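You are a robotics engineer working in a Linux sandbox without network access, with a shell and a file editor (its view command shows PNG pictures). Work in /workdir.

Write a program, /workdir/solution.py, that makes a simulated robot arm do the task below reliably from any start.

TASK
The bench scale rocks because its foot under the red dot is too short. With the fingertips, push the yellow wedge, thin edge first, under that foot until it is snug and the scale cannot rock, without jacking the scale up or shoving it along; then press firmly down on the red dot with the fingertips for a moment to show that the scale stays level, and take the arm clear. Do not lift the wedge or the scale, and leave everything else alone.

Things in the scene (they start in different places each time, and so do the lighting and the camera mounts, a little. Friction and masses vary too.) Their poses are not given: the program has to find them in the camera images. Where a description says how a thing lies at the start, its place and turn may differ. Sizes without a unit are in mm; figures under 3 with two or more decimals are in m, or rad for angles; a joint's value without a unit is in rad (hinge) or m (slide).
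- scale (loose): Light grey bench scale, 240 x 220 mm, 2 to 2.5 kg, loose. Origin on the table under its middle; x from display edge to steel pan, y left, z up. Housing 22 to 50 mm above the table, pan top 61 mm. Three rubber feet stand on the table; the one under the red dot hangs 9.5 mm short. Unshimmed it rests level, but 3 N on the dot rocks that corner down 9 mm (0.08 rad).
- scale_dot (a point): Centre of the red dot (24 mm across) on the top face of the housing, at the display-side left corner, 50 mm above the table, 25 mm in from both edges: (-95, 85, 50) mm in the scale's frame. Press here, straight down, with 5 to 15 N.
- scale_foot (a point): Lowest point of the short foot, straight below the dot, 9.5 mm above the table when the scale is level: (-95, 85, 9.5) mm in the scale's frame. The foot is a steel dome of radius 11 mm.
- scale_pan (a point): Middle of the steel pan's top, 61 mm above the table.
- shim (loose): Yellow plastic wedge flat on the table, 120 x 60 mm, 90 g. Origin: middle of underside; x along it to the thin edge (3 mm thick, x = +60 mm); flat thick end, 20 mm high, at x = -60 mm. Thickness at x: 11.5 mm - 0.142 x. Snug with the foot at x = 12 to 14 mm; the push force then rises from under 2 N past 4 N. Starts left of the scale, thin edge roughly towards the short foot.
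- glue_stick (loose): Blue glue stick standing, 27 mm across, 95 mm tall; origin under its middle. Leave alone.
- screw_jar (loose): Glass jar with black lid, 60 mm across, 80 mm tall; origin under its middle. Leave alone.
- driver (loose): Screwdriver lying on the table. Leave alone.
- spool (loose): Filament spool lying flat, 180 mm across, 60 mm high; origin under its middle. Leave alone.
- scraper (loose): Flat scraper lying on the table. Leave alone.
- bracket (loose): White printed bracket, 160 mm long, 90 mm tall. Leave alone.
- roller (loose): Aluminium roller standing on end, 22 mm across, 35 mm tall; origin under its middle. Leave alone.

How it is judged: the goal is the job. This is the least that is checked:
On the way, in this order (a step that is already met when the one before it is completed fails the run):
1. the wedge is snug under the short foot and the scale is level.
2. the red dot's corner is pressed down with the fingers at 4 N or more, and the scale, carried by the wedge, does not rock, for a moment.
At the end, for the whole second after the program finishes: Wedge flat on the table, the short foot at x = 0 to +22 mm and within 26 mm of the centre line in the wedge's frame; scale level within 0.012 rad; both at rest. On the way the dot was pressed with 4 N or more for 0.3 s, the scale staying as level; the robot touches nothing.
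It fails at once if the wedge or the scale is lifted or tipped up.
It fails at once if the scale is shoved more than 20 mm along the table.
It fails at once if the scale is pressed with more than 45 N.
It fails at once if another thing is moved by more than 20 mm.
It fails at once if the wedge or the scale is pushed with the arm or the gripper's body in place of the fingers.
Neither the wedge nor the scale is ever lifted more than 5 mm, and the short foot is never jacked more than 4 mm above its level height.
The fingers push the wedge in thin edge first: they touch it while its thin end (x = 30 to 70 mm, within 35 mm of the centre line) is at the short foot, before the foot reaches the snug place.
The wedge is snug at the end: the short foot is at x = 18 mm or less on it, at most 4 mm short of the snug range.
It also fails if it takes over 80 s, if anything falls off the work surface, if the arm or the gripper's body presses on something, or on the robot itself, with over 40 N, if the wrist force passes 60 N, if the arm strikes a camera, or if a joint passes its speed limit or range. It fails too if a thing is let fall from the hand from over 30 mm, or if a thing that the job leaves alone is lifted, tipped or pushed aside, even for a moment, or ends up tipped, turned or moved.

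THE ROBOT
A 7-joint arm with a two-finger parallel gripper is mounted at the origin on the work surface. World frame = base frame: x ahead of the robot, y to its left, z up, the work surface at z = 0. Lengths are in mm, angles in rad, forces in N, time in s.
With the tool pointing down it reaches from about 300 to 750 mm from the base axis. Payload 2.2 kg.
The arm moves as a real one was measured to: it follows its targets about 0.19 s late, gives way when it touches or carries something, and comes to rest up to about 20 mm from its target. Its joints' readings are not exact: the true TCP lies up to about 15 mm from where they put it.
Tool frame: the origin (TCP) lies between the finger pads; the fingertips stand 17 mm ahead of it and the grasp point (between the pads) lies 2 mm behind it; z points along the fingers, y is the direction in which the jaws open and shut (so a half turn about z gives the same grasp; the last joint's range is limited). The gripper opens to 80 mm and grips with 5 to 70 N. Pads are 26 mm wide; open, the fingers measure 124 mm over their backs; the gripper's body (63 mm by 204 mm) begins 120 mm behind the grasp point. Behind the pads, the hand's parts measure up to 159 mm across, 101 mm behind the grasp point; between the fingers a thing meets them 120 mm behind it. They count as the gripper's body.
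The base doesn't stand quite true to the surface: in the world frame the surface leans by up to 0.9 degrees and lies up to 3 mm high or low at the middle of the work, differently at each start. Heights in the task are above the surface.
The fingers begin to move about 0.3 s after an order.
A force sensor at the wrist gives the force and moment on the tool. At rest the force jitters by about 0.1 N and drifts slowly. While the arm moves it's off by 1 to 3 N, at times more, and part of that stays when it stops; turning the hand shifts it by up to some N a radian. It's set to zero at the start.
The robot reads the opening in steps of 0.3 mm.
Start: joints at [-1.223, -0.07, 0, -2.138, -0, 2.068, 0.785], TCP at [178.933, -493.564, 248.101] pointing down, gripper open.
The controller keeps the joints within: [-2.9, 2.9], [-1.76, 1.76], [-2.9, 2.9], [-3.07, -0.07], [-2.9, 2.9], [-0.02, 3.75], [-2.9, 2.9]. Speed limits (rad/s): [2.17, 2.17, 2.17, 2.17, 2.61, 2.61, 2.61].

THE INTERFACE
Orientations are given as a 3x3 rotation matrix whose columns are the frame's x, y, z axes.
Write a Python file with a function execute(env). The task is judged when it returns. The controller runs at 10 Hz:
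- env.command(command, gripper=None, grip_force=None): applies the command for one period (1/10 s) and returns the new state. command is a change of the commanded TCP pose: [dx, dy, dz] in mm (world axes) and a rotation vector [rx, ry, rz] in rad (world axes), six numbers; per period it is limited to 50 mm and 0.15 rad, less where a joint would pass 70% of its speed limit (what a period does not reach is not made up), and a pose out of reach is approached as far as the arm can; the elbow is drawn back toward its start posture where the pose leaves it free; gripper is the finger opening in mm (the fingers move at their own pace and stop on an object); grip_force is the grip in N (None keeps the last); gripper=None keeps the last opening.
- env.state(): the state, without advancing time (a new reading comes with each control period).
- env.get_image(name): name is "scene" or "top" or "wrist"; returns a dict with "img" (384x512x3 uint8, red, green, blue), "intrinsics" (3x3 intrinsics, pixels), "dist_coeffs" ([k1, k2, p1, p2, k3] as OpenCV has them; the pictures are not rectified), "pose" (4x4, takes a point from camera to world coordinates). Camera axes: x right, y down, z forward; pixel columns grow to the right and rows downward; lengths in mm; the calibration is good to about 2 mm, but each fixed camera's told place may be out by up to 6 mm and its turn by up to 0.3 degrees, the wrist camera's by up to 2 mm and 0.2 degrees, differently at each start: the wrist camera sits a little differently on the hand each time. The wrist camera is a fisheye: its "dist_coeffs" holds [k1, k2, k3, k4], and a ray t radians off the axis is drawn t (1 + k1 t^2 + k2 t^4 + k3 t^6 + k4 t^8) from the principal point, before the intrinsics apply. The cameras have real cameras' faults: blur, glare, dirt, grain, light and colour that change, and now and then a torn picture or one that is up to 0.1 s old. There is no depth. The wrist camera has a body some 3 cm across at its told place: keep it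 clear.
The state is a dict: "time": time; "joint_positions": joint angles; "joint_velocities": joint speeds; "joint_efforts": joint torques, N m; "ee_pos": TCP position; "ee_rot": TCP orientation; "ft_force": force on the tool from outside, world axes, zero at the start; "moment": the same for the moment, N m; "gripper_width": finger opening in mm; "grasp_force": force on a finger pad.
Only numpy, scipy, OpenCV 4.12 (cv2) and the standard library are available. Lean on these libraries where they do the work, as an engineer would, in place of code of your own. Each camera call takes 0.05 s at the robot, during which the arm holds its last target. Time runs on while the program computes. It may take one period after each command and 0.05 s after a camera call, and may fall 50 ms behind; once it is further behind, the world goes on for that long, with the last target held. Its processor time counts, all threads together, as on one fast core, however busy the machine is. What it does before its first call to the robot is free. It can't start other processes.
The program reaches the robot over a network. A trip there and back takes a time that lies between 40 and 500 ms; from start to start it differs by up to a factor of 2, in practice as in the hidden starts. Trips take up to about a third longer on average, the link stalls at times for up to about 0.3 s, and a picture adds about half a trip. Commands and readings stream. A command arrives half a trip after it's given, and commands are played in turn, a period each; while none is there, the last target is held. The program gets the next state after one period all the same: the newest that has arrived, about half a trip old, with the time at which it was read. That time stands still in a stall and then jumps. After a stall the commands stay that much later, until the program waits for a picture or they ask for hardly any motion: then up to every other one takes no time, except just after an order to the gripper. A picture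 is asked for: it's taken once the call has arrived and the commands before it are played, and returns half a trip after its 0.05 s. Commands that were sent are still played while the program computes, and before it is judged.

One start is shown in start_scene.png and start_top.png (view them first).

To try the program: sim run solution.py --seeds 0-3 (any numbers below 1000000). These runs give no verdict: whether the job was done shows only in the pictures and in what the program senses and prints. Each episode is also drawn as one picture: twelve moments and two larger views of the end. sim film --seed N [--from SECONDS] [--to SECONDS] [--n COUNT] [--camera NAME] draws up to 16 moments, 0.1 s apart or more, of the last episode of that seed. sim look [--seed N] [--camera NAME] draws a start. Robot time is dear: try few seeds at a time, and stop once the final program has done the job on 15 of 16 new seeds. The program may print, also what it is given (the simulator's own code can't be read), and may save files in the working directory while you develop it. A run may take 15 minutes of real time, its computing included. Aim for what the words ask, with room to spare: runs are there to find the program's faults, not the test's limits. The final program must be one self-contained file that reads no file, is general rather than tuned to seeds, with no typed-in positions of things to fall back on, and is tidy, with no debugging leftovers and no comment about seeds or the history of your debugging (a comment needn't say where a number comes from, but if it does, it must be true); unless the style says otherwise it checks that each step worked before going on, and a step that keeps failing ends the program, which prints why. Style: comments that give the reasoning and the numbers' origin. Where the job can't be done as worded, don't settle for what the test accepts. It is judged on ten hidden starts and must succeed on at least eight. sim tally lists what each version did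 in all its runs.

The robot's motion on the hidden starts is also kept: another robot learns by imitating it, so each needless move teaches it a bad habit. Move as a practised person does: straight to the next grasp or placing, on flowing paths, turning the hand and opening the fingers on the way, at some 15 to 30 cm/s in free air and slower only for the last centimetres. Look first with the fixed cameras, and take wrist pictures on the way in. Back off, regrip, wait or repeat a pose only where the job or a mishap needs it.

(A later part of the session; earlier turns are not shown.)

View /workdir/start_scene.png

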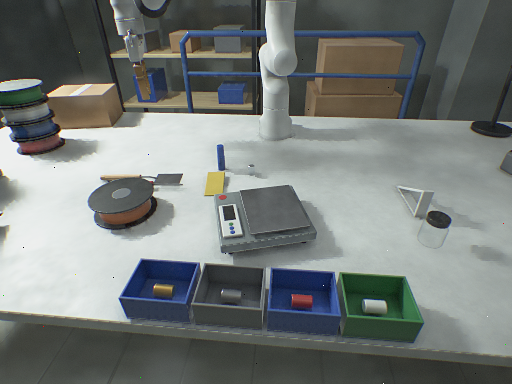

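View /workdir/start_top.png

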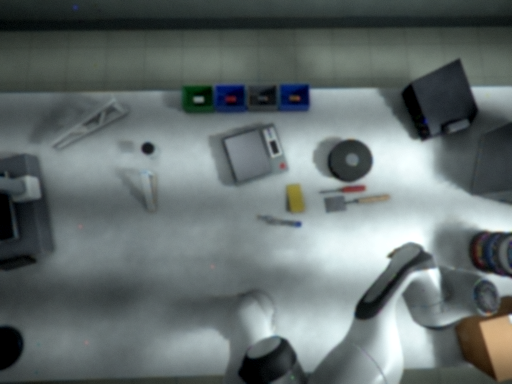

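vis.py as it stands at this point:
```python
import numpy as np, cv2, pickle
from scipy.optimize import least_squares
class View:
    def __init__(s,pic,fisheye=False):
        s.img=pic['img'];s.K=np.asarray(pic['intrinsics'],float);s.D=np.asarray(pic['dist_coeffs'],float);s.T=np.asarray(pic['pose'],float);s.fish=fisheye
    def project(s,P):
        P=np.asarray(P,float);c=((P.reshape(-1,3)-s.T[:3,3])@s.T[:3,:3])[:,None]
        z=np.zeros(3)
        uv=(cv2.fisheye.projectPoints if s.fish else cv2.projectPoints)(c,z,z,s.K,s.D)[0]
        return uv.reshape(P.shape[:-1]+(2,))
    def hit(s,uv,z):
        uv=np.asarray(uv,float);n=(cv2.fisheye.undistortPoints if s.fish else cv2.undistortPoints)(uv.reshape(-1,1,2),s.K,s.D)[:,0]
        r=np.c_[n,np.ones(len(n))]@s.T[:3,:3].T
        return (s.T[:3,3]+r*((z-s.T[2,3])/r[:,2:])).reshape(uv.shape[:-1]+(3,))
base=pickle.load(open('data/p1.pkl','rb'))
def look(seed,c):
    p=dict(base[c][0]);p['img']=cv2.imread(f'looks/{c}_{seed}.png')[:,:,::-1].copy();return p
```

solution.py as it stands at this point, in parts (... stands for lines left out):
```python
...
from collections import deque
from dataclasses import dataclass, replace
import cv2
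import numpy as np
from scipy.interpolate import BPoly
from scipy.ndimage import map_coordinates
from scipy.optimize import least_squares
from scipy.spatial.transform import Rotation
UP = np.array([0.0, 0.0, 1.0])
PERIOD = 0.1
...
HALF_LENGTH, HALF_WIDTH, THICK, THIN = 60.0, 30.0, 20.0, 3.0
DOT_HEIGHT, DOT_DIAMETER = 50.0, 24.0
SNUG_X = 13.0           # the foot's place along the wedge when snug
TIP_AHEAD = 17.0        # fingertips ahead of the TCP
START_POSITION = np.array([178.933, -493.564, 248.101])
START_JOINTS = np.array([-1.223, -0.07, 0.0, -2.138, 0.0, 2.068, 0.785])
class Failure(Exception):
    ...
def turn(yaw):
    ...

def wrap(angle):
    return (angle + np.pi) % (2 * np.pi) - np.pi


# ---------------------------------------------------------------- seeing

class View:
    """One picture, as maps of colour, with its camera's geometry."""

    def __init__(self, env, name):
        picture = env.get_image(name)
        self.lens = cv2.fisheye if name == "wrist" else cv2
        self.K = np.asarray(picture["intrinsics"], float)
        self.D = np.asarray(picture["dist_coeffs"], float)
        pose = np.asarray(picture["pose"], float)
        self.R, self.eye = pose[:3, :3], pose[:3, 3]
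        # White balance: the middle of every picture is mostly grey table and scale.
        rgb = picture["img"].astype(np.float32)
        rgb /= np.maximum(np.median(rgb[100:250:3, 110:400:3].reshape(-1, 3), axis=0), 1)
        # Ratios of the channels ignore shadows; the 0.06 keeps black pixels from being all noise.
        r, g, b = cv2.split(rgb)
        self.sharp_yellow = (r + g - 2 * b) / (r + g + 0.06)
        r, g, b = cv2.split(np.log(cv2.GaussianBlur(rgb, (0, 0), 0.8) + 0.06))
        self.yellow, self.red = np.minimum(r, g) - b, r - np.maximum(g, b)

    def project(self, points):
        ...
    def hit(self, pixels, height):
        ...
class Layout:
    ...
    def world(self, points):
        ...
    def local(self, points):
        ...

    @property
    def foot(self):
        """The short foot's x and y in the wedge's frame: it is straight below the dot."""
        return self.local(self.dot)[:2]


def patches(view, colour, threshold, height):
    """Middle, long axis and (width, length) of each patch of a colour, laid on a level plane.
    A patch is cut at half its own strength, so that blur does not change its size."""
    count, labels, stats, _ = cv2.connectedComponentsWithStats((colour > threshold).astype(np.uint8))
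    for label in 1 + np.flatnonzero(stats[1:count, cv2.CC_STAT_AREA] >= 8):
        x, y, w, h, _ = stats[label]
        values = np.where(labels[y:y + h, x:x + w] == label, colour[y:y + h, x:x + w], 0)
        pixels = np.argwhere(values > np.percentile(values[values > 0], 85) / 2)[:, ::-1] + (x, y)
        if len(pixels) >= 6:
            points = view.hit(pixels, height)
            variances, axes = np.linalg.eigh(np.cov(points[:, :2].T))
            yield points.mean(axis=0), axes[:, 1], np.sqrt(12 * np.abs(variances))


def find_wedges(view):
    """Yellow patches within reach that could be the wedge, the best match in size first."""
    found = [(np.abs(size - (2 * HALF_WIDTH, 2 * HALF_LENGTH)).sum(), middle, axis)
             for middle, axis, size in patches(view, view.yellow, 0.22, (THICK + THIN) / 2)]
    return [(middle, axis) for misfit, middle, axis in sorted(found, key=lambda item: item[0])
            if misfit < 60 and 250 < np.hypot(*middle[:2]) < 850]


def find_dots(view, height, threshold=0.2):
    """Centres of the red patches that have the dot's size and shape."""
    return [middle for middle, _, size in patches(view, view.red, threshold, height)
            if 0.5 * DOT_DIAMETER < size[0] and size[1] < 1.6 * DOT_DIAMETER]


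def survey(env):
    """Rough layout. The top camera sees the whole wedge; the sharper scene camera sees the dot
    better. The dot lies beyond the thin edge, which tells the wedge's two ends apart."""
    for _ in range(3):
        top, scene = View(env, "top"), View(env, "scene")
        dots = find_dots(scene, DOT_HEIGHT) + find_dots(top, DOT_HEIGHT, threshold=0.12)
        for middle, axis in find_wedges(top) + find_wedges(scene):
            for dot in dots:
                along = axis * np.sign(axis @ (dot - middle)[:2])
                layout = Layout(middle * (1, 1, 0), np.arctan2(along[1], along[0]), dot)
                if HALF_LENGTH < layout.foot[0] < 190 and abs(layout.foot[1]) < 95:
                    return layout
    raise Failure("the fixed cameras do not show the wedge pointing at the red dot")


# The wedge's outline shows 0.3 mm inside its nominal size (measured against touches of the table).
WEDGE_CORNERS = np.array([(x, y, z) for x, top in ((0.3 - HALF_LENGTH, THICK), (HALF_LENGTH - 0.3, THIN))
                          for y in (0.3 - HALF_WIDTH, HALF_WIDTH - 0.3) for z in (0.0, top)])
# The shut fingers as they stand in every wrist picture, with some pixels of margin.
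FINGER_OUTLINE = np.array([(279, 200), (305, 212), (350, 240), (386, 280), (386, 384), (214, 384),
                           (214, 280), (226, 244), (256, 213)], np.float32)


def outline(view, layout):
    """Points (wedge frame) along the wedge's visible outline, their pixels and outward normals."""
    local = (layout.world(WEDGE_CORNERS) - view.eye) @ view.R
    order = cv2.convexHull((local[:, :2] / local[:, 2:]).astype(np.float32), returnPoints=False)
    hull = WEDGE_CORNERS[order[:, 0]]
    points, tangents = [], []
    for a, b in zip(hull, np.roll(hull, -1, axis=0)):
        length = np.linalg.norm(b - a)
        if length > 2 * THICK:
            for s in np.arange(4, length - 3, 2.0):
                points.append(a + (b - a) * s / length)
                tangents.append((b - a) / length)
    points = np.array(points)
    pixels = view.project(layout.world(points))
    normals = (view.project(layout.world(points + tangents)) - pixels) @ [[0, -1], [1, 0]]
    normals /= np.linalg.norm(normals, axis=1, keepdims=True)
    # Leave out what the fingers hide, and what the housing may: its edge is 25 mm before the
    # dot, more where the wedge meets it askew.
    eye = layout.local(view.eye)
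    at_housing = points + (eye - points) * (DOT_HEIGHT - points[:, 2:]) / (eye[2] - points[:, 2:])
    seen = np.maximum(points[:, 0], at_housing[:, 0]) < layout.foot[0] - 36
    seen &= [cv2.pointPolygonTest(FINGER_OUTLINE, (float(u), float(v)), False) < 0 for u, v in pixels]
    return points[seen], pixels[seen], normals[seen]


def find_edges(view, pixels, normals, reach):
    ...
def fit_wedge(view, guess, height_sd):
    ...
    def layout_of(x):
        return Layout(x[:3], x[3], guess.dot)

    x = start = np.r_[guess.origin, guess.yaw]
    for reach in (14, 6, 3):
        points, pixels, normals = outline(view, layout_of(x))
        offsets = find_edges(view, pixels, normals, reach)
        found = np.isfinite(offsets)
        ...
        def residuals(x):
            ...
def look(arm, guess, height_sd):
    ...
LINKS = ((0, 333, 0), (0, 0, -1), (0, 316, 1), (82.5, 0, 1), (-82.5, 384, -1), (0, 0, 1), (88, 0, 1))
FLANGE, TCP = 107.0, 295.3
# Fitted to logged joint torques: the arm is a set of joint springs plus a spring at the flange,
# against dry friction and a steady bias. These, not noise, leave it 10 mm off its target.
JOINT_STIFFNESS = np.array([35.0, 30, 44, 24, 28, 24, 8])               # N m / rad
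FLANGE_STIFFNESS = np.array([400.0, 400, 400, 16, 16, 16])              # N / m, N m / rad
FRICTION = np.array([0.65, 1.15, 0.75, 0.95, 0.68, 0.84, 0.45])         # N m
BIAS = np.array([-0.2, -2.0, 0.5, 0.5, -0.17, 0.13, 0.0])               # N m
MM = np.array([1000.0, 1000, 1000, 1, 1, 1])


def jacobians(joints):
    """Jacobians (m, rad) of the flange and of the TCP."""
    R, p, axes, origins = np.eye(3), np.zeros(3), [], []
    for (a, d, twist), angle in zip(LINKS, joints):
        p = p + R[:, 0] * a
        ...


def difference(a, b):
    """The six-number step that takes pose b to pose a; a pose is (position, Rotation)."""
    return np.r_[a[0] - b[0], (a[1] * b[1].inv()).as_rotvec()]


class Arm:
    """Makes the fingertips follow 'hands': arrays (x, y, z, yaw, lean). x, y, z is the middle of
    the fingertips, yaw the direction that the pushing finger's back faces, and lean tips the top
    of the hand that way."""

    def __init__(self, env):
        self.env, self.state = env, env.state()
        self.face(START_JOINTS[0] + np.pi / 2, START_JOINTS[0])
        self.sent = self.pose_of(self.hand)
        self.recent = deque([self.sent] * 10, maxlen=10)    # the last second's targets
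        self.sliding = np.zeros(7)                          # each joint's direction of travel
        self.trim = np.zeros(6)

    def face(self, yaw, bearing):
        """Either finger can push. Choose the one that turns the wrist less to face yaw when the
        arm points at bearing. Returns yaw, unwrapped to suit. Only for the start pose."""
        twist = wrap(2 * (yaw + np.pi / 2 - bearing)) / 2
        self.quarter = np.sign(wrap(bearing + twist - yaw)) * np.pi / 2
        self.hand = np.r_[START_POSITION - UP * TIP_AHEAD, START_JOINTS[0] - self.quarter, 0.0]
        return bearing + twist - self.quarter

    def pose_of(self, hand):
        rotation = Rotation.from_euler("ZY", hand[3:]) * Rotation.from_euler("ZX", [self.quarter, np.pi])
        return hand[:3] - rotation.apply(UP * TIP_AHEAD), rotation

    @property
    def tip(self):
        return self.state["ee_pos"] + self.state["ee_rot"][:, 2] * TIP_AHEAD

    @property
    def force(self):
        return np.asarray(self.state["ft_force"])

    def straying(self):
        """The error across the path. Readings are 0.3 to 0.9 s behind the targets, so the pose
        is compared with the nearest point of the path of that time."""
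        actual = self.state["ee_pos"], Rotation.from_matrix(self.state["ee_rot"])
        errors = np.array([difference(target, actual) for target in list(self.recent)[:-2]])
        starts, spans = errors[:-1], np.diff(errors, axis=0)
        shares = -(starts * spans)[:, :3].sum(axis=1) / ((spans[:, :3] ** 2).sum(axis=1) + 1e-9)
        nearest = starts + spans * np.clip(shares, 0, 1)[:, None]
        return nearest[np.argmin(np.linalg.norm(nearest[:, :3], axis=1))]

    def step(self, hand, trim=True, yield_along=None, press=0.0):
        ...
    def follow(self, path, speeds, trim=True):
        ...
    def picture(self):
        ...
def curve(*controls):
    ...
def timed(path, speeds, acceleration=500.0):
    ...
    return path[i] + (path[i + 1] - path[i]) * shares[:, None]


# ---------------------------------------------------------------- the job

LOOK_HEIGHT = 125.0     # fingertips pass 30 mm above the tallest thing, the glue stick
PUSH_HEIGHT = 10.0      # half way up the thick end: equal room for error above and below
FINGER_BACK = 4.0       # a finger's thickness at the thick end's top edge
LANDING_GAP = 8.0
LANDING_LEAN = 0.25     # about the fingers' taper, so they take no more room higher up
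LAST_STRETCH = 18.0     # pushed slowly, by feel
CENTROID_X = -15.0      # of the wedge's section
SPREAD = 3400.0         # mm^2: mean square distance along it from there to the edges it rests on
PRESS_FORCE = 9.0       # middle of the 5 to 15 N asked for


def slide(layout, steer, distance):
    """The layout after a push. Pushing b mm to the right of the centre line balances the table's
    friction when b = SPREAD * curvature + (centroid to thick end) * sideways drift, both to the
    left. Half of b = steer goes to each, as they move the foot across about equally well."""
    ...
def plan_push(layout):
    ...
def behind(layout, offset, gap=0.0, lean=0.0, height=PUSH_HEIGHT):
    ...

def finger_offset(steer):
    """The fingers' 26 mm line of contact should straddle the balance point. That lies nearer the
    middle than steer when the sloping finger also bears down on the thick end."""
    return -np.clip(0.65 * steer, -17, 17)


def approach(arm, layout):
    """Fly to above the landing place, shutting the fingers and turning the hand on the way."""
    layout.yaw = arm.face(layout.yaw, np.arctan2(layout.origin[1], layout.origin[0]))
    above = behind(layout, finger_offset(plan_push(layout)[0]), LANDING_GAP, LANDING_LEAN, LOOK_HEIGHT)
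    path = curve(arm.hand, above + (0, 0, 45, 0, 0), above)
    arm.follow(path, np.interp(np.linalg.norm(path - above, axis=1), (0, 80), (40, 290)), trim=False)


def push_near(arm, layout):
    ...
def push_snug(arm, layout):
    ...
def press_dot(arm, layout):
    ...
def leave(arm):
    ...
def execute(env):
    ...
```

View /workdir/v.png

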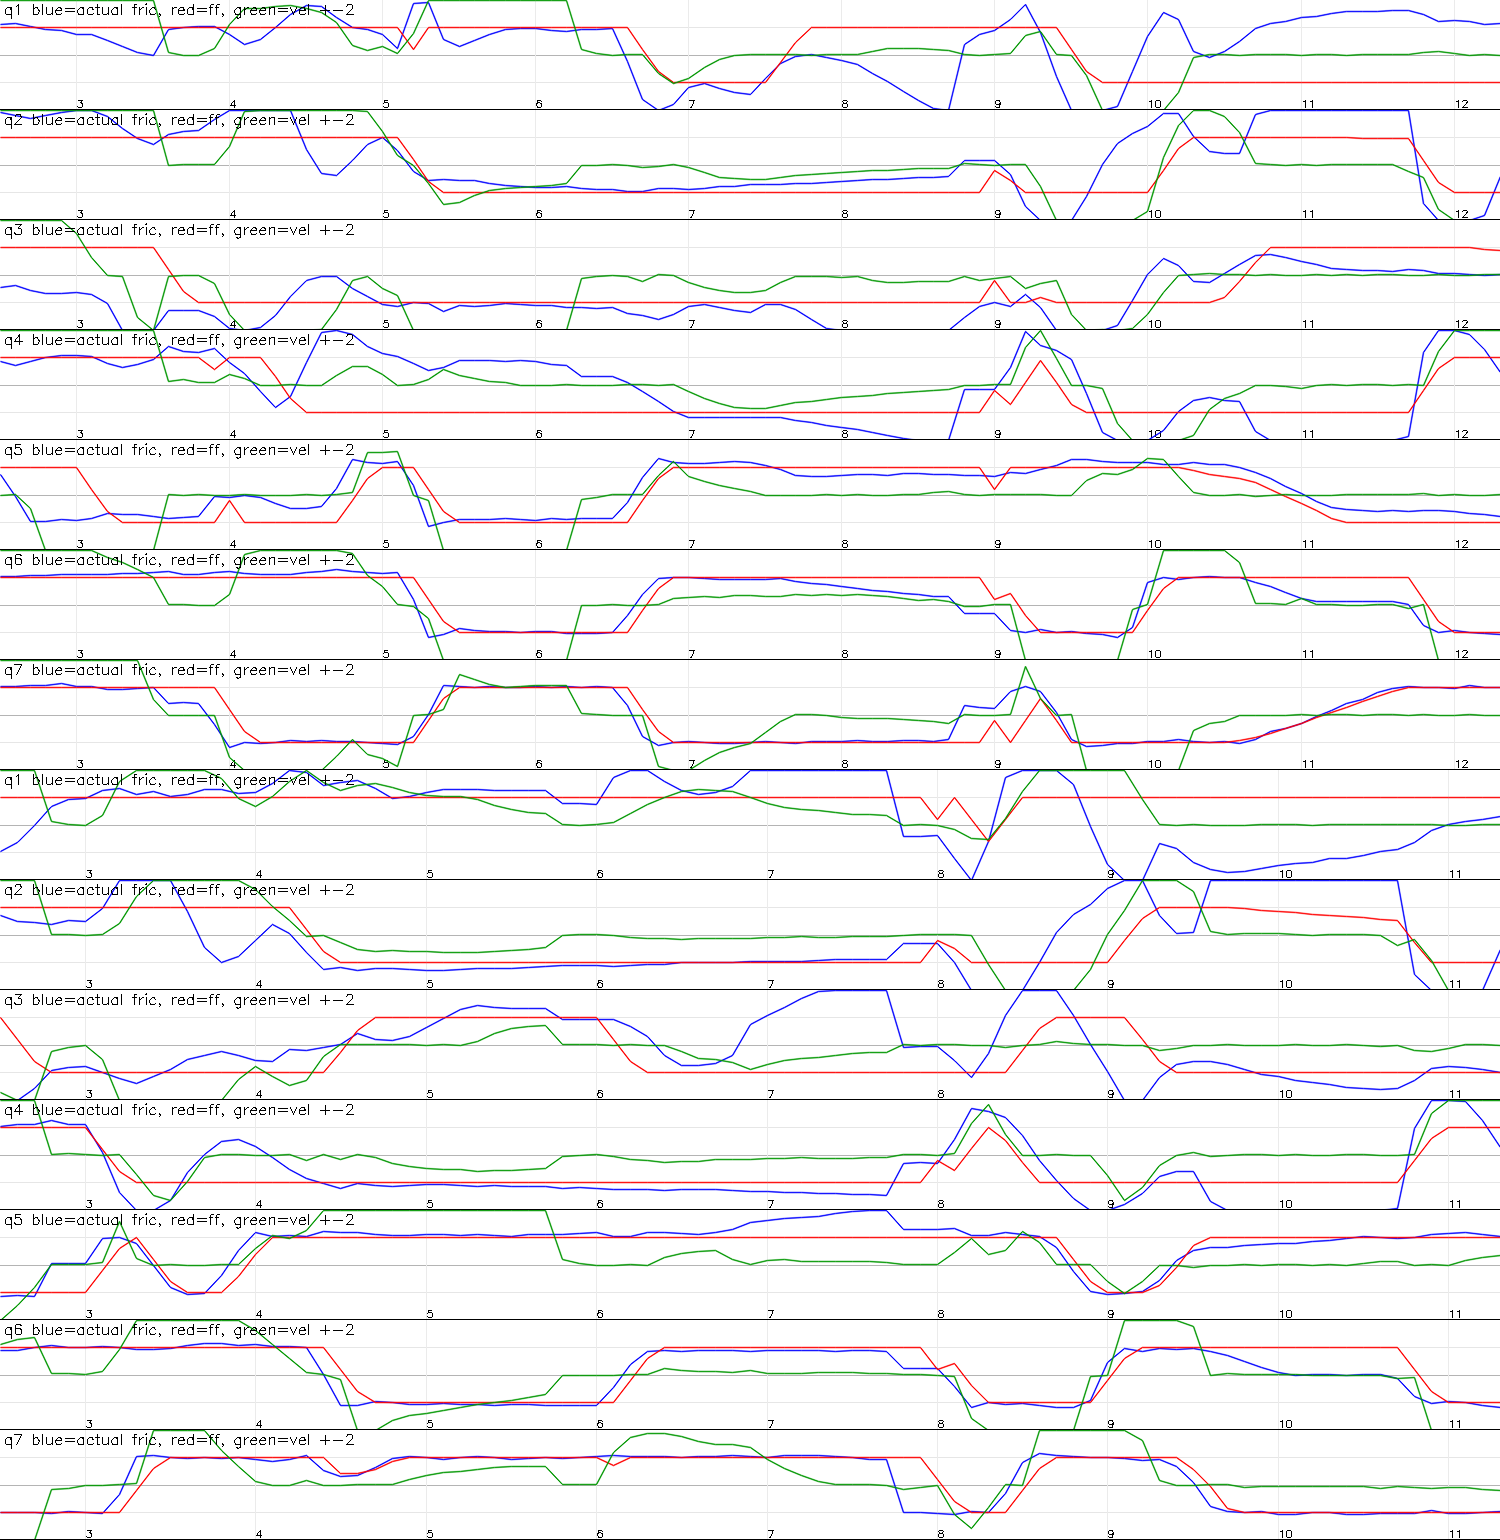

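```bash
cd /workdir; python3 - <<'E'
s=open('solution.py').read()
def sub(a,b,new):
    global s
    i=s.index(a);j=s.index(b,i) if b else len(s);s=s[:i]+new+s[j:]
s=s.replace('''        self.yellow, self.red = np.minimum(r, g) - b, r - np.maximum(g, b)
''','''        self.yellow = np.minimum(r, g) - b
        self.red = r - np.maximum(g, b) - np.maximum(g - b, 0)      # not the orange fingers
''')
sub('def patches','def survey','''def patches(view, colour, threshold, height):
    """The points of each patch of a colour on a level plane, with their long axis and (width,
    length). A patch is cut at half its own strength, so that blur does not change its size."""
    _, labels, stats, _ = cv2.connectedComponentsWithStats((colour > threshold).astype(np.uint8))
    for label in 1 + np.flatnonzero(stats[1:, cv2.CC_STAT_AREA] >= 8):
        x, y, w, h, _ = stats[label]
        values = np.where(labels[y:y + h, x:x + w] == label, colour[y:y + h, x:x + w], 0)
        pixels = np.argwhere(values > np.percentile(values[values > 0], 85) / 2)[:, ::-1] + (x, y)
        if len(pixels) >= 6:
            points = view.hit(pixels, height)[:, :2]
            variances, axes = np.linalg.eigh(np.cov(points.T))
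            yield points, axes[:, 1], np.sqrt(12 * np.abs(variances))


def find_wedges(view):
    """Middle and long axis of yellow patches within reach that could be the wedge, best first."""
    found = [(np.abs(size - (2 * HALF_WIDTH, 2 * HALF_LENGTH)).sum(), points.mean(axis=0), axis)
             for points, axis, size in patches(view, view.yellow * view.unblocked, 0.22, (THICK + THIN) / 2)]
    return [(middle, axis) for misfit, middle, axis in sorted(found, key=lambda item: item[0])
            if misfit < 60 and 250 < np.linalg.norm(middle) < 850]


def find_dots(view, height, threshold=0.2):
    """Centres of red patches of the dot's size. The enclosing circle holds for a part-hidden dot."""
    return [np.r_[cv2.minEnclosingCircle(points.astype(np.float32))[0], height]
            for points, _, size in patches(view, view.red, threshold, height)
            if 0.5 * DOT_DIAMETER < size[0] and size[1] < 1.6 * DOT_DIAMETER]


def pair_up(wedges, dots):
    """The first layout in which a wedge points roughly at a dot, or None. The dot lies beyond
    the thin edge, which tells the wedge's two ends apart."""
    for middle, axis in wedges:
        for dot in dots:
            along = axis * np.sign(axis @ (dot[:2] - middle))
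            layout = Layout(np.r_[middle, 0.0], np.arctan2(along[1], along[0]), dot)
            if HALF_LENGTH < layout.foot[0] < 190 and abs(layout.foot[1]) < 95:
                return layout
    return None


''')
sub('def survey','# The wedge\'s outline','''def survey(env):
    """Rough layout. The top camera sees the whole wedge; the sharper scene camera sees the dot
    better. Each stands in for the other."""
    for _ in range(3):
        top, scene = View(env, "top"), View(env, "scene")
        layout = pair_up(find_wedges(top) + find_wedges(scene),
                         find_dots(scene, DOT_HEIGHT) + find_dots(top, DOT_HEIGHT, threshold=0.12))
        if layout is not None:
            return layout
    raise Failure("the fixed cameras do not show the wedge pointing at the red dot")


''')
sub('# The shut fingers as they','\n\ndef outline','')
s=s.replace('''class View:
''','''# The shut fingers as they stand in every wrist picture, with some pixels of margin.
FINGER_OUTLINE = np.array([(279, 200), (305, 212), (350, 240), (386, 280), (386, 384), (214, 384),
                           (214, 280), (226, 244), (256, 213)], np.int32)


class View:
''')
s=s.replace('''not the orange fingers
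''','''not the orange fingers
        self.unblocked = np.ones(rgb.shape[:2], np.uint8)
        if name == "wrist":
            cv2.fillPoly(self.unblocked, [FINGER_OUTLINE], 0)
''')
s=s.replace("seen &= [cv2.pointPolygonTest(FINGER_OUTLINE, (float(u), float(v)), False) < 0 for u, v in pixels]","seen &= map_coordinates(view.unblocked, pixels.T[::-1], order=0) > 0")
s=s.replace('''        offsets = find_edges(view, pixels, normals, reach)
''','''        offsets = find_edges(view, pixels, normals, reach)
''')
sub('def look(','# ------','''def look(arm, guess, first=False):
    """The layout from a wrist picture; a spoiled picture is taken again. At the first look the
    guess may be 25 mm out and the whole wedge shows, so it is found afresh and gives the table's
    height. Later most of it is hidden, and the height is only touched up."""
    for _ in range(4):
        view, start = arm.picture(), guess
        if first:
            rough = pair_up(find_wedges(view), find_dots(view, DOT_HEIGHT))
            if rough is not None and np.linalg.norm(rough.origin - guess.origin) < 60:
                start = replace(rough, yaw=guess.yaw + wrap(rough.yaw - guess.yaw))
        layout = fit_wedge(view, start, height_sd=10 if first else 1)
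        if layout is not None:
            for dot in find_dots(view, layout.origin[2] + DOT_HEIGHT):
                if np.linalg.norm(dot - start.dot) < 40:
                    return replace(layout, dot=dot)
    raise Failure("the wrist camera does not show the wedge and the dot where they should be")


''')
sub('class Arm','    def straying','''class Arm:
    """Makes the fingertips follow 'hands': arrays (x, y, z, yaw, lean). x, y, z is the middle of
    the fingertips, yaw the direction that the pushing finger's back faces, and lean tips the top
    of the hand that way. quarter, a quarter turn either way, says which finger pushes."""

    def __init__(self, env, quarter):
        self.env, self.state, self.quarter = env, env.state(), quarter
        self.hand = np.r_[START_POSITION - UP * TIP_AHEAD, START_JOINTS[0] - quarter, 0.0]
        self.sent = self.pose_of(self.hand)
        self.targets = deque([self.sent] * 10, maxlen=10)   # of the last second
        self.forces = deque(maxlen=8)
        self.sliding = np.zeros(7)                          # each joint's direction of travel
        self.trim = np.zeros(6)

    def pose_of(self, hand):
        rotation = Rotation.from_euler("ZY", hand[3:]) * Rotation.from_euler("ZX", [self.quarter, np.pi])
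        return hand[:3] - rotation.apply(UP * TIP_AHEAD), rotation

    @property
    def tip(self):
        return self.state["ee_pos"] + np.asarray(self.state["ee_rot"])[:, 2] * TIP_AHEAD

''')
s=s.replace('self.recent','self.targets')
sub('    def step','def curve','''    def step(self, hand, trim=False, force=(0.0, 0.0, 0.0)):
        """One period towards a hand. The command leads the target by the springs' stretch that
        overcomes friction and exerts the force; with trim, what error is left is integrated."""
        target, joints = self.pose_of(hand), self.state["joint_positions"]
        flange, tcp = jacobians(joints)
        # Besides the step itself, the controller takes 5% a period off the elbow's swing (measured).
        swing = np.linalg.svd(tcp)[2][-1]
        travel = np.linalg.pinv(tcp) @ (difference(target, self.targets[-1]) / MM)
        travel += 0.05 * swing * (swing * (START_JOINTS - joints))[1:6].sum()
        # Friction reverses over a milliradian and a few periods, so the command does not chatter.
        self.sliding = np.clip(self.sliding + np.clip(travel / 0.0006, -0.8, 0.8), -1, 1)
        if trim:
            # A gain of 0.1 a period stays damped with five or six periods of delay.
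            self.trim = np.clip(self.trim + 0.1 * self.straying(), -MAX_TRIM, MAX_TRIM)
        stiffness = np.diag(JOINT_STIFFNESS) + flange.T @ (FLANGE_STIFFNESS[:, None] * flange)
        torque = FRICTION * self.sliding + BIAS + tcp[:3].T @ force
        lead = MM * (tcp @ np.linalg.solve(stiffness, torque)) + self.trim
        command = target[0] + lead[:3], Rotation.from_rotvec(lead[3:]) * target[1]
        self.state = self.env.command(difference(command, self.sent), gripper=0.0, grip_force=20.0)
        self.hand, self.sent = hand, command
        self.targets.append(target)
        self.forces.append(self.state["ft_force"])

    def follow(self, path, speeds, trim=True):
        for hand in timed(path, speeds):
            self.step(hand, trim)

    def bear(self, direction, force, periods, reach):
        """Bear on what the fingers have just come to, until 80% of the force has been felt for
        some periods. The force is fed forward, so late readings cannot drive it too high. Gives
        up if the fingers go reach mm past their target. Returns whether the force was felt, and
        how far the fingers went on after the first 1.5 N."""
        zero = np.median(self.forces, axis=0)               # readings from just before the touch
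        effort, held, touch = 0.0, 0, None
        for period in range(40):
            if period < 4:
                effort += force / 4
            elif period > 9:                                # by now the ramp shows in the readings
                effort = min(effort + 0.15 * (force - felt), 2 * force)
            self.step(self.hand, force=direction * effort)
            felt, depth = (zero - self.forces[-1]) @ direction, (self.tip - self.hand[:3]) @ direction
            if touch is None and felt > 1.5:
                touch = depth
            held = held + 1 if felt > 0.8 * force else 0
            if held >= periods:
                print("  bear", period, "felt %.1f effort %.1f depth %.1f gave %.1f" % (felt, effort, depth, depth - touch))
                return True, depth - touch
            if depth > reach:
                break
        return False, np.inf

    def picture(self):
        view = View(self.env, "wrist")
        self.state = self.env.state()
        self.targets.extend([self.targets[-1]] * 4)         # the target is held meanwhile
        return view


''')
s=s.replace("MM = np.array([1000.0, 1000, 1000, 1, 1, 1])\n","MAX_TRIM = np.array([12, 12, 12, 0.04, 0.04, 0.04])\nMM = np.array([1000.0, 1000, 1000, 1, 1, 1])\n")
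s=s.replace("FINGER_BACK = 4.0       # a finger's thickness at the thick end's top edge","FINGER_BACK = 5.5       # fingertips to thick end while pushing, measured in wrist pictures")
s=s.replace("PRESS_FORCE = 9.0 ","SNUG_FORCE = 3.8        # on top of the half newton that slides the wedge: just past 4 N\nPRESS_FORCE = 9.0 ").replace("# middle of the 5 to 15 N asked for","# well inside the 5 to 15 N asked for")
sub('def approach',None,'''def choose_finger(layout):
    """Either finger can push: take the one that leaves the wrist within a quarter turn of its
    start. Returns the layout, its yaw unwrapped for that turn, and the Arm's quarter."""
    bearing = np.arctan2(layout.origin[1], layout.origin[0])
    tool_yaw = bearing + wrap(2 * (layout.yaw + np.pi / 2 - bearing)) / 2
    quarter = np.copysign(np.pi / 2, wrap(tool_yaw - layout.yaw))
    return replace(layout, yaw=tool_yaw - quarter), quarter


def approach(arm, layout):
    """Fly to above the landing place, shutting the fingers and turning the hand on the way."""
    above = behind(layout, finger_offset(plan_push(layout)[0]), LANDING_GAP, LANDING_LEAN, LOOK_HEIGHT)
    path = curve(arm.hand, above + (0, 0, 45, 0, 0), above)
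    arm.follow(path, np.interp(np.linalg.norm(path - above, axis=1), (0, 70), (35, 290)), trim=False)


def push_near(arm, layout):
    """Land behind the wedge and, in one sweep that brings the hand upright, push it to
    LAST_STRETCH short of snug. Returns the layout to be expected."""
    steer, distance = plan_push(layout)
    offset, distance = finger_offset(steer), max(distance - LAST_STRETCH, 1.0)
    # The aim is put right high up, above whatever stands near.
    high, low = (behind(layout, offset, LANDING_GAP, LANDING_LEAN, z) for z in (LOOK_HEIGHT - 15, PUSH_HEIGHT))
    landing = curve(arm.hand, high, high, low, low, low, behind(layout, offset, lean=LANDING_LEAN))
    shares = np.linspace(0, 1, 30)[1:]
    sweep = [behind(slide(layout, steer, distance * s), offset, lean=LANDING_LEAN * (1 - s)) for s in shares]
    speeds = np.r_[np.interp(landing[:, 2] - low[2], (5, 65), (45, 200)),
                   np.interp(distance * (1 - shares), (0, 20), (30, 90))]
    arm.follow(np.vstack([landing, sweep]), speeds)
    return slide(layout, steer, distance)


def push_snug(arm, layout):
    """Push slowly to the snug place, bear on the wedge, and let up. Returns the layout to be
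    expected and whether the foot was felt."""
    offset = layout.local(arm.hand[:3])[1]
    steer = np.clip(plan_push(layout)[0], -offset - 12, -offset + 12)   # within the line of contact
    snug = slide(layout, steer, layout.foot[0] - SNUG_X)
    end = behind(snug, offset)
    end[3] = arm.hand[3] + snug.yaw - layout.yaw
    arm.follow(curve(arm.hand, end), 30)
    felt, _ = arm.bear(turn(snug.yaw).apply([1, 0, 0]), SNUG_FORCE, periods=2, reach=6)
    arm.step(arm.hand)
    return snug, felt


def shim(arm, layout):
    """Push the wedge in until both force and picture say that it is snug."""
    print("look", layout, layout.foot, plan_push(layout), arm.quarter)
    guess = push_near(arm, layout)
    layout = look(arm, guess)
    print("near", layout.foot, "expected", guess.foot, "dz %.1f dyaw %.3f" % (layout.origin[2] - guess.origin[2], layout.yaw - guess.yaw), "tip", layout.local(arm.tip), "dot moved", layout.dot - guess.dot)
    for _ in range(3):
        guess, felt = push_snug(arm, layout)
        layout = look(arm, guess)
        print("snug", layout.foot, "expected", guess.foot, "dz %.1f dyaw %.3f" % (layout.origin[2] - guess.origin[2], layout.yaw - guess.yaw), "tip", layout.local(arm.tip), "dot moved", layout.dot - guess.dot)
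        along, across = layout.foot
        if abs(across) > HALF_WIDTH - 6 or along < 2:
            raise Failure(f"the foot is at ({along:.0f}, {across:.0f}) mm on the wedge, which cannot be pulled back")
        if felt and along < SNUG_X + 3:                     # pictures place the foot to some 2 mm
            return layout
    raise Failure("the wedge does not get snug under the foot")


def press_dot(arm, layout):
    """Arc back off the wedge and over the housing, and press the dot."""
    start, dot = arm.hand, np.r_[layout.dot, arm.hand[3:]]
    back, up = np.r_[turn(layout.yaw).apply([-1, 0, 0]), 0, 0], np.r_[UP, 0, 0]
    path = curve(start, start + 14 * back + 10 * up, start + 4 * back + 85 * up, dot + 45 * up, dot + 35 * up, dot)
    arm.follow(path, np.interp(np.linalg.norm(path - dot, axis=1), (5, 50), (35, 170)))
    # Unshimmed, the corner would sink 9 mm; the dot's height is known to some 3 mm.
    felt, sunk = arm.bear(-UP, PRESS_FORCE, periods=5, reach=6.5)
    print("  tip-dot", arm.tip - layout.dot)
    if not felt or sunk > 2.5:
        raise Failure("the corner gave way under the press")


def execute(env):
    arm = None
    try:
        layout, quarter = choose_finger(survey(env))
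        print("survey", layout, layout.foot)
        arm = Arm(env, quarter)
        approach(arm, layout)
        layout = shim(arm, look(arm, layout, first=True))
        press_dot(arm, layout)
        print(f"Done: the foot is at ({layout.foot[0]:.1f}, {layout.foot[1]:.1f}) mm on the wedge, and the corner held.")
    except Failure as failure:
        print("Stopped:", failure)
    if arm is not None:
        arm.follow(curve(arm.hand, arm.hand + (0, 0, 120, 0, 0)), 220, trim=False)
''')
open('solution.py','w').write(s)
E
cat > offs.py <<'E'
from solution import *
from vis import look as lk
import time
np.set_printoptions(precision=0,suppress=True,legacy='1.25')
class Env:
    def __init__(s,k): s.k=k;s.n=0
    def get_image(s,n): s.n+=1;return lk(s.k,n)
ims=[]
for k in range(120):
    e=Env(k);t,sc=View(e,'top'),View(e,'scene')
    a=pair_up(find_wedges(t),find_dots(t,50,.12));b=pair_up(find_wedges(sc),find_dots(sc,50))
    try: l=survey(e)
    except Failure: l=None
    d=None if a is None or b is None else (a.foot-b.foot,round(np.degrees(wrap(a.yaw-b.yaw))))
    if d is None or l is None or abs(d[1])>10 or abs(d[0]).max()>20 or abs(wrap(l.yaw-a.yaw))>.1: print(k,None if l is None else l.foot,None if a is None else a.foot,None if b is None else b.foot,d,len(find_wedges(t)),len(find_wedges(sc)),len(find_dots(sc,50)))
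    if b is not None and abs(plan_push(b)[0])>20: print('   steer',k,plan_push(b),b.foot)
E
python3 offs.py
```

```text
0 [141. -27.] [136. -46.] [145. -16.] (array([ -9., -30.]), 9) 1 2 2
1 [108.   9.] [114.  24.] [122. -11.] (array([-9., 35.]), -15) 2 3 1
2 [105.  -5.] [133.  24.] [138.  -2.] (array([-5., 26.]), -11) 2 1 2
   steer 5 [28. 99.] [101.  60.]
6 [130. -17.] [129. -24.] [136.   3.] (array([ -7., -27.]), 5) 1 3 2
8 [101.  -9.] [114. -17.] [114. -39.] (array([-1., 22.]), -13) 3 1 1
10 [93. 29.] [ 98. -26.] [105.  -2.] (array([ -7., -24.]), 6) 1 1 1
   steer 12 [24. 87.] [93. 44.]
13 [119.  56.] [129.  64.] [142.  33.] (array([-13.,  31.]), -13) 1 4 3
16 [ 91. -27.] [ 91. -27.] [ 90. -53.] (array([ 1., 26.]), -15) 1 1 1
   steer 16 [-29.  86.] [ 90. -53.]
17 [149.  18.] [116.   7.] [118.  28.] (array([ -2., -21.]), 2) 1 1 1
18 [160. -26.] [120. -38.] [129.  -9.] (array([ -9., -28.]), 7) 1 1 1
21 [122.  27.] [142.  22.] [138.  49.] (array([  4., -27.]), 3) 1 1 2
22 [106. -16.] [144. -24.] [137. -53.] (array([ 7., 29.]), -9) 1 1 2
24 [92. 14.] [124.  19.] [126.  -3.] (array([-2., 23.]), -8) 2 2 1
25 [105.  -7.] [107.  13.] [115.  -7.] (array([-7., 21.]), -5) 1 1 2
28 [136. -29.] [112.  -5.] [114.  16.] (array([ -2., -21.]), 1) 3 3 1
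   steer 29 [26. 76.] [84. 41.]
30 [163.  -9.] [140.  13.] [130.  34.] (array([  9., -20.]), 5) 1 5 2
33 [ 81. -23.] [113.  -9.] [114. -30.] (array([-1., 21.]), -11) 1 1 2
35 [114.  -5.] [98. -1.] [84. 36.] (array([ 13., -37.]), 18) 1 1 1
   steer 35 [23. 75.] [84. 36.]
36 [106. -61.] [113. -41.] [110. -18.] (array([  3., -23.]), 3) 1 1 2
37 [82. 58.] [113.  37.] [120.  12.] (array([-8., 26.]), -10) 1 4 2
39 [148.  21.] None [139. -10.] None 1 1 2
40 [113. -16.] [144.   4.] [147. -29.] (array([-3., 33.]), -9) 1 1 2
42 [172. -42.] [151.   5.] [158. -29.] (array([-8., 34.]), -11) 3 1 1
43 [136.   7.] [108.   6.] [96. 32.] (array([ 12., -27.]), 9) 1 1 1
44 [111.  71.] [136.  34.] [137.  -3.] (array([-1., 38.]), -10) 1 1 2
45 [169. -15.] [139. -14.] [135.  15.] (array([  4., -29.]), 8) 1 7 2
46 [ 78. -79.] [ 90. -39.] [ 96. -61.] (array([-6., 22.]), -6) 2 1 1
   steer 46 [-30.  94.] [ 96. -61.]
48 [182. -21.] [139. -17.] [139.  11.] (array([ -0., -28.]), 9) 2 7 4
   steer 49 [-24.  92.] [ 98. -48.]
50 [108.  17.] [130.   8.] [135. -17.] (array([-5., 25.]), -6) 2 2 1
51 [ 74. -54.] [ 99. -27.] [105. -56.] (array([-7., 29.]), -16) 3 4 2
   steer 51 [-25. 102.] [105. -56.]
53 [146.  -9.] [136.   9.] [131. -15.] (array([ 5., 24.]), -9) 1 5 4
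   steer 54 [27. 90.] [95. 53.]
58 [101.   2.] [101.   2.] [109. -21.] (array([-8., 23.]), -13) 1 2 1
59 [139.   4.] [182.  20.] [119. -10.] (array([63., 30.]), 177) 1 1 2
60 [108. -29.] [112. -49.] [104. -70.] (array([ 8., 21.]), -13) 3 1 2
   steer 60 [-30. 105.] [104. -70.]
68 [107. -35.] [128. -34.] [129. -55.] (array([-1., 21.]), -6) 5 4 2
   steer 71 [21. 92.] [100.  41.]
73 [136.  -4.] [167.  75.] [106.  43.] (array([60., 32.]), -173) 1 1 2
   steer 75 [-22. 115.] [118. -57.]
76 [135.  -9.] [177.  60.] [124.  -2.] (array([53., 62.]), -180) 1 3 2
77 [142.  46.] [106.  33.] [106.  56.] (array([  0., -23.]), 3) 1 2 2
   steer 77 [ 24. 102.] [106.  56.]
79 [76. 25.] [100.  32.] [112.  12.] (array([-11.,  20.]), -11) 1 6 2
80 [ 66. -39.] [102. -20.] [107. -42.] (array([-5., 22.]), -8) 2 1 1
82 [125.  48.] [138.  26.] [137. -11.] (array([ 1., 36.]), -17) 1 5 2
83 [79. 43.] [108.  16.] [106.  37.] (array([  2., -21.]), 8) 1 1 3
86 [102.  66.] [129.  40.] [132.   7.] (array([-3., 34.]), -13) 1 5 2
89 [125.  -6.] [145. -11.] [140. -41.] (array([ 5., 31.]), -13) 1 1 2
90 [ 77. -51.] [ 90. -41.] [101. -13.] (array([-11., -28.]), 8) 1 8 1
91 [ 93. -36.] [132. -51.] [123. -72.] (array([ 8., 21.]), -10) 1 3 2
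   steer 91 [-24. 125.] [123. -72.]
93 [93. -8.] [97. -9.] [103.  15.] (array([ -6., -23.]), 10) 1 4 1
95 [111. -14.] [120. -18.] [117.   6.] (array([  3., -24.]), 4) 1 1 2
96 [148. -49.] [121. -43.] [131. -15.] (array([-10., -28.]), 9) 1 1 3
97 [128.  58.] [128.  55.] [139.  34.] (array([-11.,  22.]), -7) 1 2 1
98 [100.  55.] [103.  58.] [111.  29.] (array([-8., 29.]), -13) 3 1 2
103 [ 91. -20.] [ 96. -35.] [103.  -6.] (array([ -7., -29.]), 12) 3 1 2
105 [73. 18.] [109.   4.] [104. -20.] (array([ 5., 24.]), -10) 1 2 2
106 [121.  -2.] [104. -16.] [108.  10.] (array([ -4., -26.]), 10) 1 1 3
   steer 107 [-22.  91.] [ 98. -44.]
108 [64.  1.] [101.  -7.] [101. -33.] (array([ 0., 26.]), -11) 2 2 3
110 [179. -16.] [139. -12.] [139.  21.] (array([ -0., -33.]), 7) 1 1 2
115 [101.  48.] [107.  36.] [108.  15.] (array([-2., 21.]), -6) 1 1 2
116 [138.  26.] [128.  -6.] [129.  20.] (array([ -1., -27.]), 10) 1 2 2
117 [143.  23.] [113.   8.] [102.  28.] (array([ 11., -20.]), 6) 2 7 3
118 [ 96. -28.] [ 96. -28.] [ 89. -50.] (array([ 6., 22.]), -4) 1 3 1
   steer 118 [-28.  84.] [ 89. -50.]
119 [154.   9.] [100.   8.] [102.  31.] (array([ -1., -23.]), 10) 1 1 1
```

```bash
cd /workdir; python3 - <<'E'
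s=open('solution.py').read()
def sub(a,b,new):
    global s
    i=s.index(a);j=s.index(b,i) if b else len(s);s=s[:i]+new+s[j:]
s=s.replace('''not the orange fingers
''','''not the orange fingers
        self.colourful = np.maximum(np.abs(r - g), np.abs(g - b))
''')
sub('def find_dots','def survey','''def find_dots(view, height, threshold=0.2):
    """Centres of red patches of the dot's size that have grey all round them, as the other red
    things on the bench have not. The enclosing circle holds for a partly hidden dot too."""
    angles = np.linspace(0, 2 * np.pi, 16, endpoint=False)
    ring = 0.9 * DOT_DIAMETER * np.c_[np.cos(angles), np.sin(angles), 0 * angles]
    dots = []
    for points, _, (width, length) in patches(view, view.red, threshold, height):
        if 0.5 * DOT_DIAMETER < width and length < 1.6 * DOT_DIAMETER:
            centre = np.r_[cv2.minEnclosingCircle(points.astype(np.float32))[0], height]
            around = map_coordinates(view.colourful, view.project(centre + ring).T[::-1], order=0)
            if np.median(around) < 0.25:
                dots.append(centre)
    return dots


def pair_up(wedges, dots):
    """The layout of the first wedge that points roughly at a dot, or None. The dot lies beyond
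    the thin edge, which tells the wedge's two ends apart."""
    for middle, axis in wedges:
        layouts = []
        for dot in dots:
            along = axis * np.sign(axis @ (dot[:2] - middle))
            layout = Layout(np.r_[middle, 0.0], np.arctan2(along[1], along[0]), dot)
            if HALF_LENGTH < layout.foot[0] < 190 and abs(layout.foot[1]) < 95:
                layouts.append(layout)
        if layouts:
            return min(layouts, key=lambda layout: np.linalg.norm(layout.foot))
    return None


''')
s=s.replace('''        layout = pair_up(find_wedges(top) + find_wedges(scene),
                         find_dots(scene, DOT_HEIGHT) + find_dots(top, DOT_HEIGHT, threshold=0.12))
''','''        wedges = find_wedges(top) + find_wedges(scene)
        layout = (pair_up(wedges, find_dots(scene, DOT_HEIGHT))
                  or pair_up(wedges, find_dots(top, DOT_HEIGHT, threshold=0.12)))
''')
open('solution.py','w').write(s)
s=open('offs.py').read()
s=s.replace("abs(d[1])>10 or abs(d[0]).max()>20","abs(d[1])>20 or abs(d[0]).max()>40 or len(find_dots(sc,50))!=1").replace("if b is not None and abs","if 0 and abs")
open('offs.py','w').write(s)
E
python3 offs.py; cat solution.py wrap.txt > dev.py; sim run dev.py --seeds 5,19,60,98
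```

```text
5 [87. 60.] [105.  53.] [101.  60.] (array([ 4., -7.]), 3) 1 2 2
6 [130. -17.] [129. -24.] [136.   3.] (array([ -7., -27.]), 5) 1 3 2
13 [119.  56.] [129.  64.] [142.  33.] (array([-13.,  31.]), -13) 1 4 2
14 [ 75. -28.] [121. -29.] [124. -33.] (array([-3.,  3.]), -4) 1 1 2
16 [ 90. -53.] [ 91. -27.] [ 90. -53.] (array([ 1., 26.]), -15) 1 1 1
21 [122.  27.] [142.  22.] [138.  49.] (array([  4., -27.]), 3) 1 1 2
29 [136.  52.] [97. 25.] [84. 41.] (array([ 13., -16.]), 6) 1 1 2
30 [163.  -9.] [140.  13.] [130.  34.] (array([  9., -20.]), 5) 1 5 2
34 [137.   2.] [130. -26.] [137.  -6.] (array([ -6., -19.]), 1) 1 2 2
39 [148.  21.] None [139. -10.] None 1 1 1
58 [109. -21.] [101.   2.] [109. -21.] (array([-8., 23.]), -13) 1 2 1
67 [131.  -8.] [118.   4.] [109.  18.] (array([  9., -14.]), 1) 2 1 3
75 [154. -58.] [125. -55.] [118. -57.] (array([7., 2.]), -6) 1 1 3
78 [116.  52.] [125.  20.] [109.  30.] (array([ 16., -10.]), 5) 1 4 2
83 [79. 43.] [108.  16.] [106.  37.] (array([  2., -21.]), 8) 1 1 2
86 [102.  66.] [129.  40.] [132.   7.] (array([-3., 34.]), -13) 1 5 2
87 [151.  -8.] [106.   1.] [118.   5.] (array([-12.,  -4.]), 4) 4 3 2
89 [125.  -6.] [145. -11.] [140. -41.] (array([ 5., 31.]), -13) 1 1 2
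94 [102. -18.] [111. -13.] [108. -29.] (array([ 2., 16.]), -9) 2 1 2
108 [64.  1.] [101.  -7.] [101. -33.] (array([ 0., 26.]), -11) 2 2 2
114 [131. -33.] [129.  -8.] [134. -12.] (array([-4.,  4.]), -3) 5 2 2
116 [138.  26.] [128.  -6.] [129.  20.] (array([ -1., -27.]), 10) 1 2 2
117 [143.  23.] [113.   8.] [102.  28.] (array([ 11., -20.]), 6) 2 7 2
seed 5: ran (13.88 s)
  peaks (forces smoothed over 0.04 s; joint_speed as a share of its limit): {'wrist_N': 11.26, 'joint_speed': 0.36}
  printed:
    survey Layout(origin=array([ 473.03, -125.29,    0.00]), yaw=-0.16409065592016203, dot=array([587.51, -92.88,  50.00])) [107.65  50.68]
    look Layout(origin=array([ 481.88, -136.55,    0.73]), yaw=-0.18731029721561882, dot=array([593.61, -99.03,  50.73])) [102.79  57.67] [26.16 99.75] -1.5707963267948966
    near [29.90 10.15] expected [30.74  7.79] dz -0.0 dyaw 0.000 tip [-63.60 -15.61   9.82] dot moved [-1.10  1.95 -0.00]
      bear 9 felt 3.0 effort 3.8 depth 2.2 gave 1.7
    snug [13.91  1.76] expected [13.43  2.15] dz -0.0 dyaw 0.035 tip [-64.13 -14.91  11.21] dot moved [ 0.40  0.07 -0.00]
      bear 9 felt 10.1 effort 9.0 depth -0.5 gave 0.1
      tip-dot [-2.53 -2.04  0.46]
    Done: the foot is at (13.9, 1.8) mm on the wedge, and the corner held.
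    saved data/r09191.pkl pics 5
seed 19: ran (13.49 s)
  peaks (forces smoothed over 0.04 s; joint_speed as a share of its limit): {'wrist_N': 10.53, 'joint_speed': 0.32}
  printed:
    survey Layout(origin=array([ 481.71, -113.16,    0.00]), yaw=0.06884390533902218, dot=array([603.22, -99.80,  50.00])) [122.14   4.97]
    look Layout(origin=array([ 486.41, -128.50,    4.23]), yaw=0.07665168348075864, dot=array([ 616.25, -110.23,   54.23])) [130.85   8.27] [  2.93 118.04] -1.5707963267948966
    near [31.09  0.66] expected [31.00  0.87] dz 0.1 dyaw 0.017 tip [-61.91  -2.69   9.08] dot moved [-1.71  2.60  0.10]
      bear 7 felt 3.3 effort 3.8 depth 0.8 gave 1.3
    snug [12.56  0.85] expected [13.00  0.00] dz -0.0 dyaw -0.001 tip [-65.77  -2.65  10.29] dot moved [ 0.44  0.25 -0.00]
      bear 9 felt 9.6 effort 9.0 depth 0.9 gave 0.4
      tip-dot [-2.02 -1.25 -0.91]
    Done: the foot is at (12.6, 0.9) mm on the wedge, and the corner held.
    saved data/r23876.pkl pics 5
seed 60: ran (17.17 s)
  peaks (forces smoothed over 0.04 s; joint_speed as a share of its limit): {'wrist_N': 9.19, 'joint_speed': 0.28}
  printed:
    survey Layout(origin=array([577.45, 153.70,   0.00]), yaw=-1.6090151387967022, dot=array([522.85,  43.01,  50.00])) [112.70 -50.33]
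    look Layout(origin=array([586.13, 147.66,   5.13]), yaw=-1.5558548339609763, dot=array([530.15,  36.54,  55.13])) [110.26 -57.63] [-23.81 106.91] 1.5707963267948966
    near [35.80 -5.00] expected [30.78 -7.09] dz -0.0 dyaw -0.067 tip [-63.62   9.14  11.90] dot moved [ 0.42  1.26 -0.00]
      bear 20 felt 3.4 effort 6.0 depth 0.6 gave 1.1
    snug [14.53  0.12] expected [13.11 -0.02] dz 0.0 dyaw 0.051 tip [-64.89  15.05  10.77] dot moved [-0.71 -1.28  0.00]
      bear 10 felt 8.7 effort 9.0 depth 1.8 gave 0.3
      tip-dot [-2.30  0.89 -1.83]
    Done: the foot is at (14.5, 0.1) mm on the wedge, and the corner held.
    saved data/r14888.pkl pics 5
seed 98: ran (16.24 s, 0.05 s of it while the program computed)
  peaks (forces smoothed over 0.04 s; joint_speed as a share of its limit): {'wrist_N': 10.05, 'joint_speed': 0.26}
  printed:
    survey Layout(origin=array([481.13,  97.94,   0.00]), yaw=-1.5436735651107936, dot=array([532.57,  -3.50,  50.00])) [102.79  48.68]
    look Layout(origin=array([492.12,  92.64,   7.16]), yaw=-1.5315820103917694, dot=array([548.34,  -7.85,  57.16])) [102.62  52.24] [24.23 97.82] 1.5707963267948966
    near [30.38 15.06] expected [30.77  7.21] dz 0.0 dyaw 0.008 tip [-64.71  -6.29   8.87] dot moved [-1.12  2.46  0.00]
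      bear 21 felt 3.1 effort 7.6 depth 5.2 gave 1.4
    snug [8.74 7.13] expected [13.59  9.62] dz 0.0 dyaw 0.066 tip [-68.57  -4.80  10.77] dot moved [-0.10 -0.80  0.00]
      bear 9 felt 9.6 effort 9.0 depth 3.7 gave 0.4
      tip-dot [-4.30  0.60 -3.74]
    Done: the foot is at (8.7, 7.1) mm on the wedge, and the corner held.
    saved data/r39317.pkl pics 5
seed 5 drawn, picture: /workdir/pics/film_10_5.png
seed 19 drawn, picture: /workdir/pics/film_10_19.png
seed 60 drawn, picture: /workdir/pics/film_10_60.png
seed 98 drawn, picture: /workdir/pics/film_10_98.png
4 run
```

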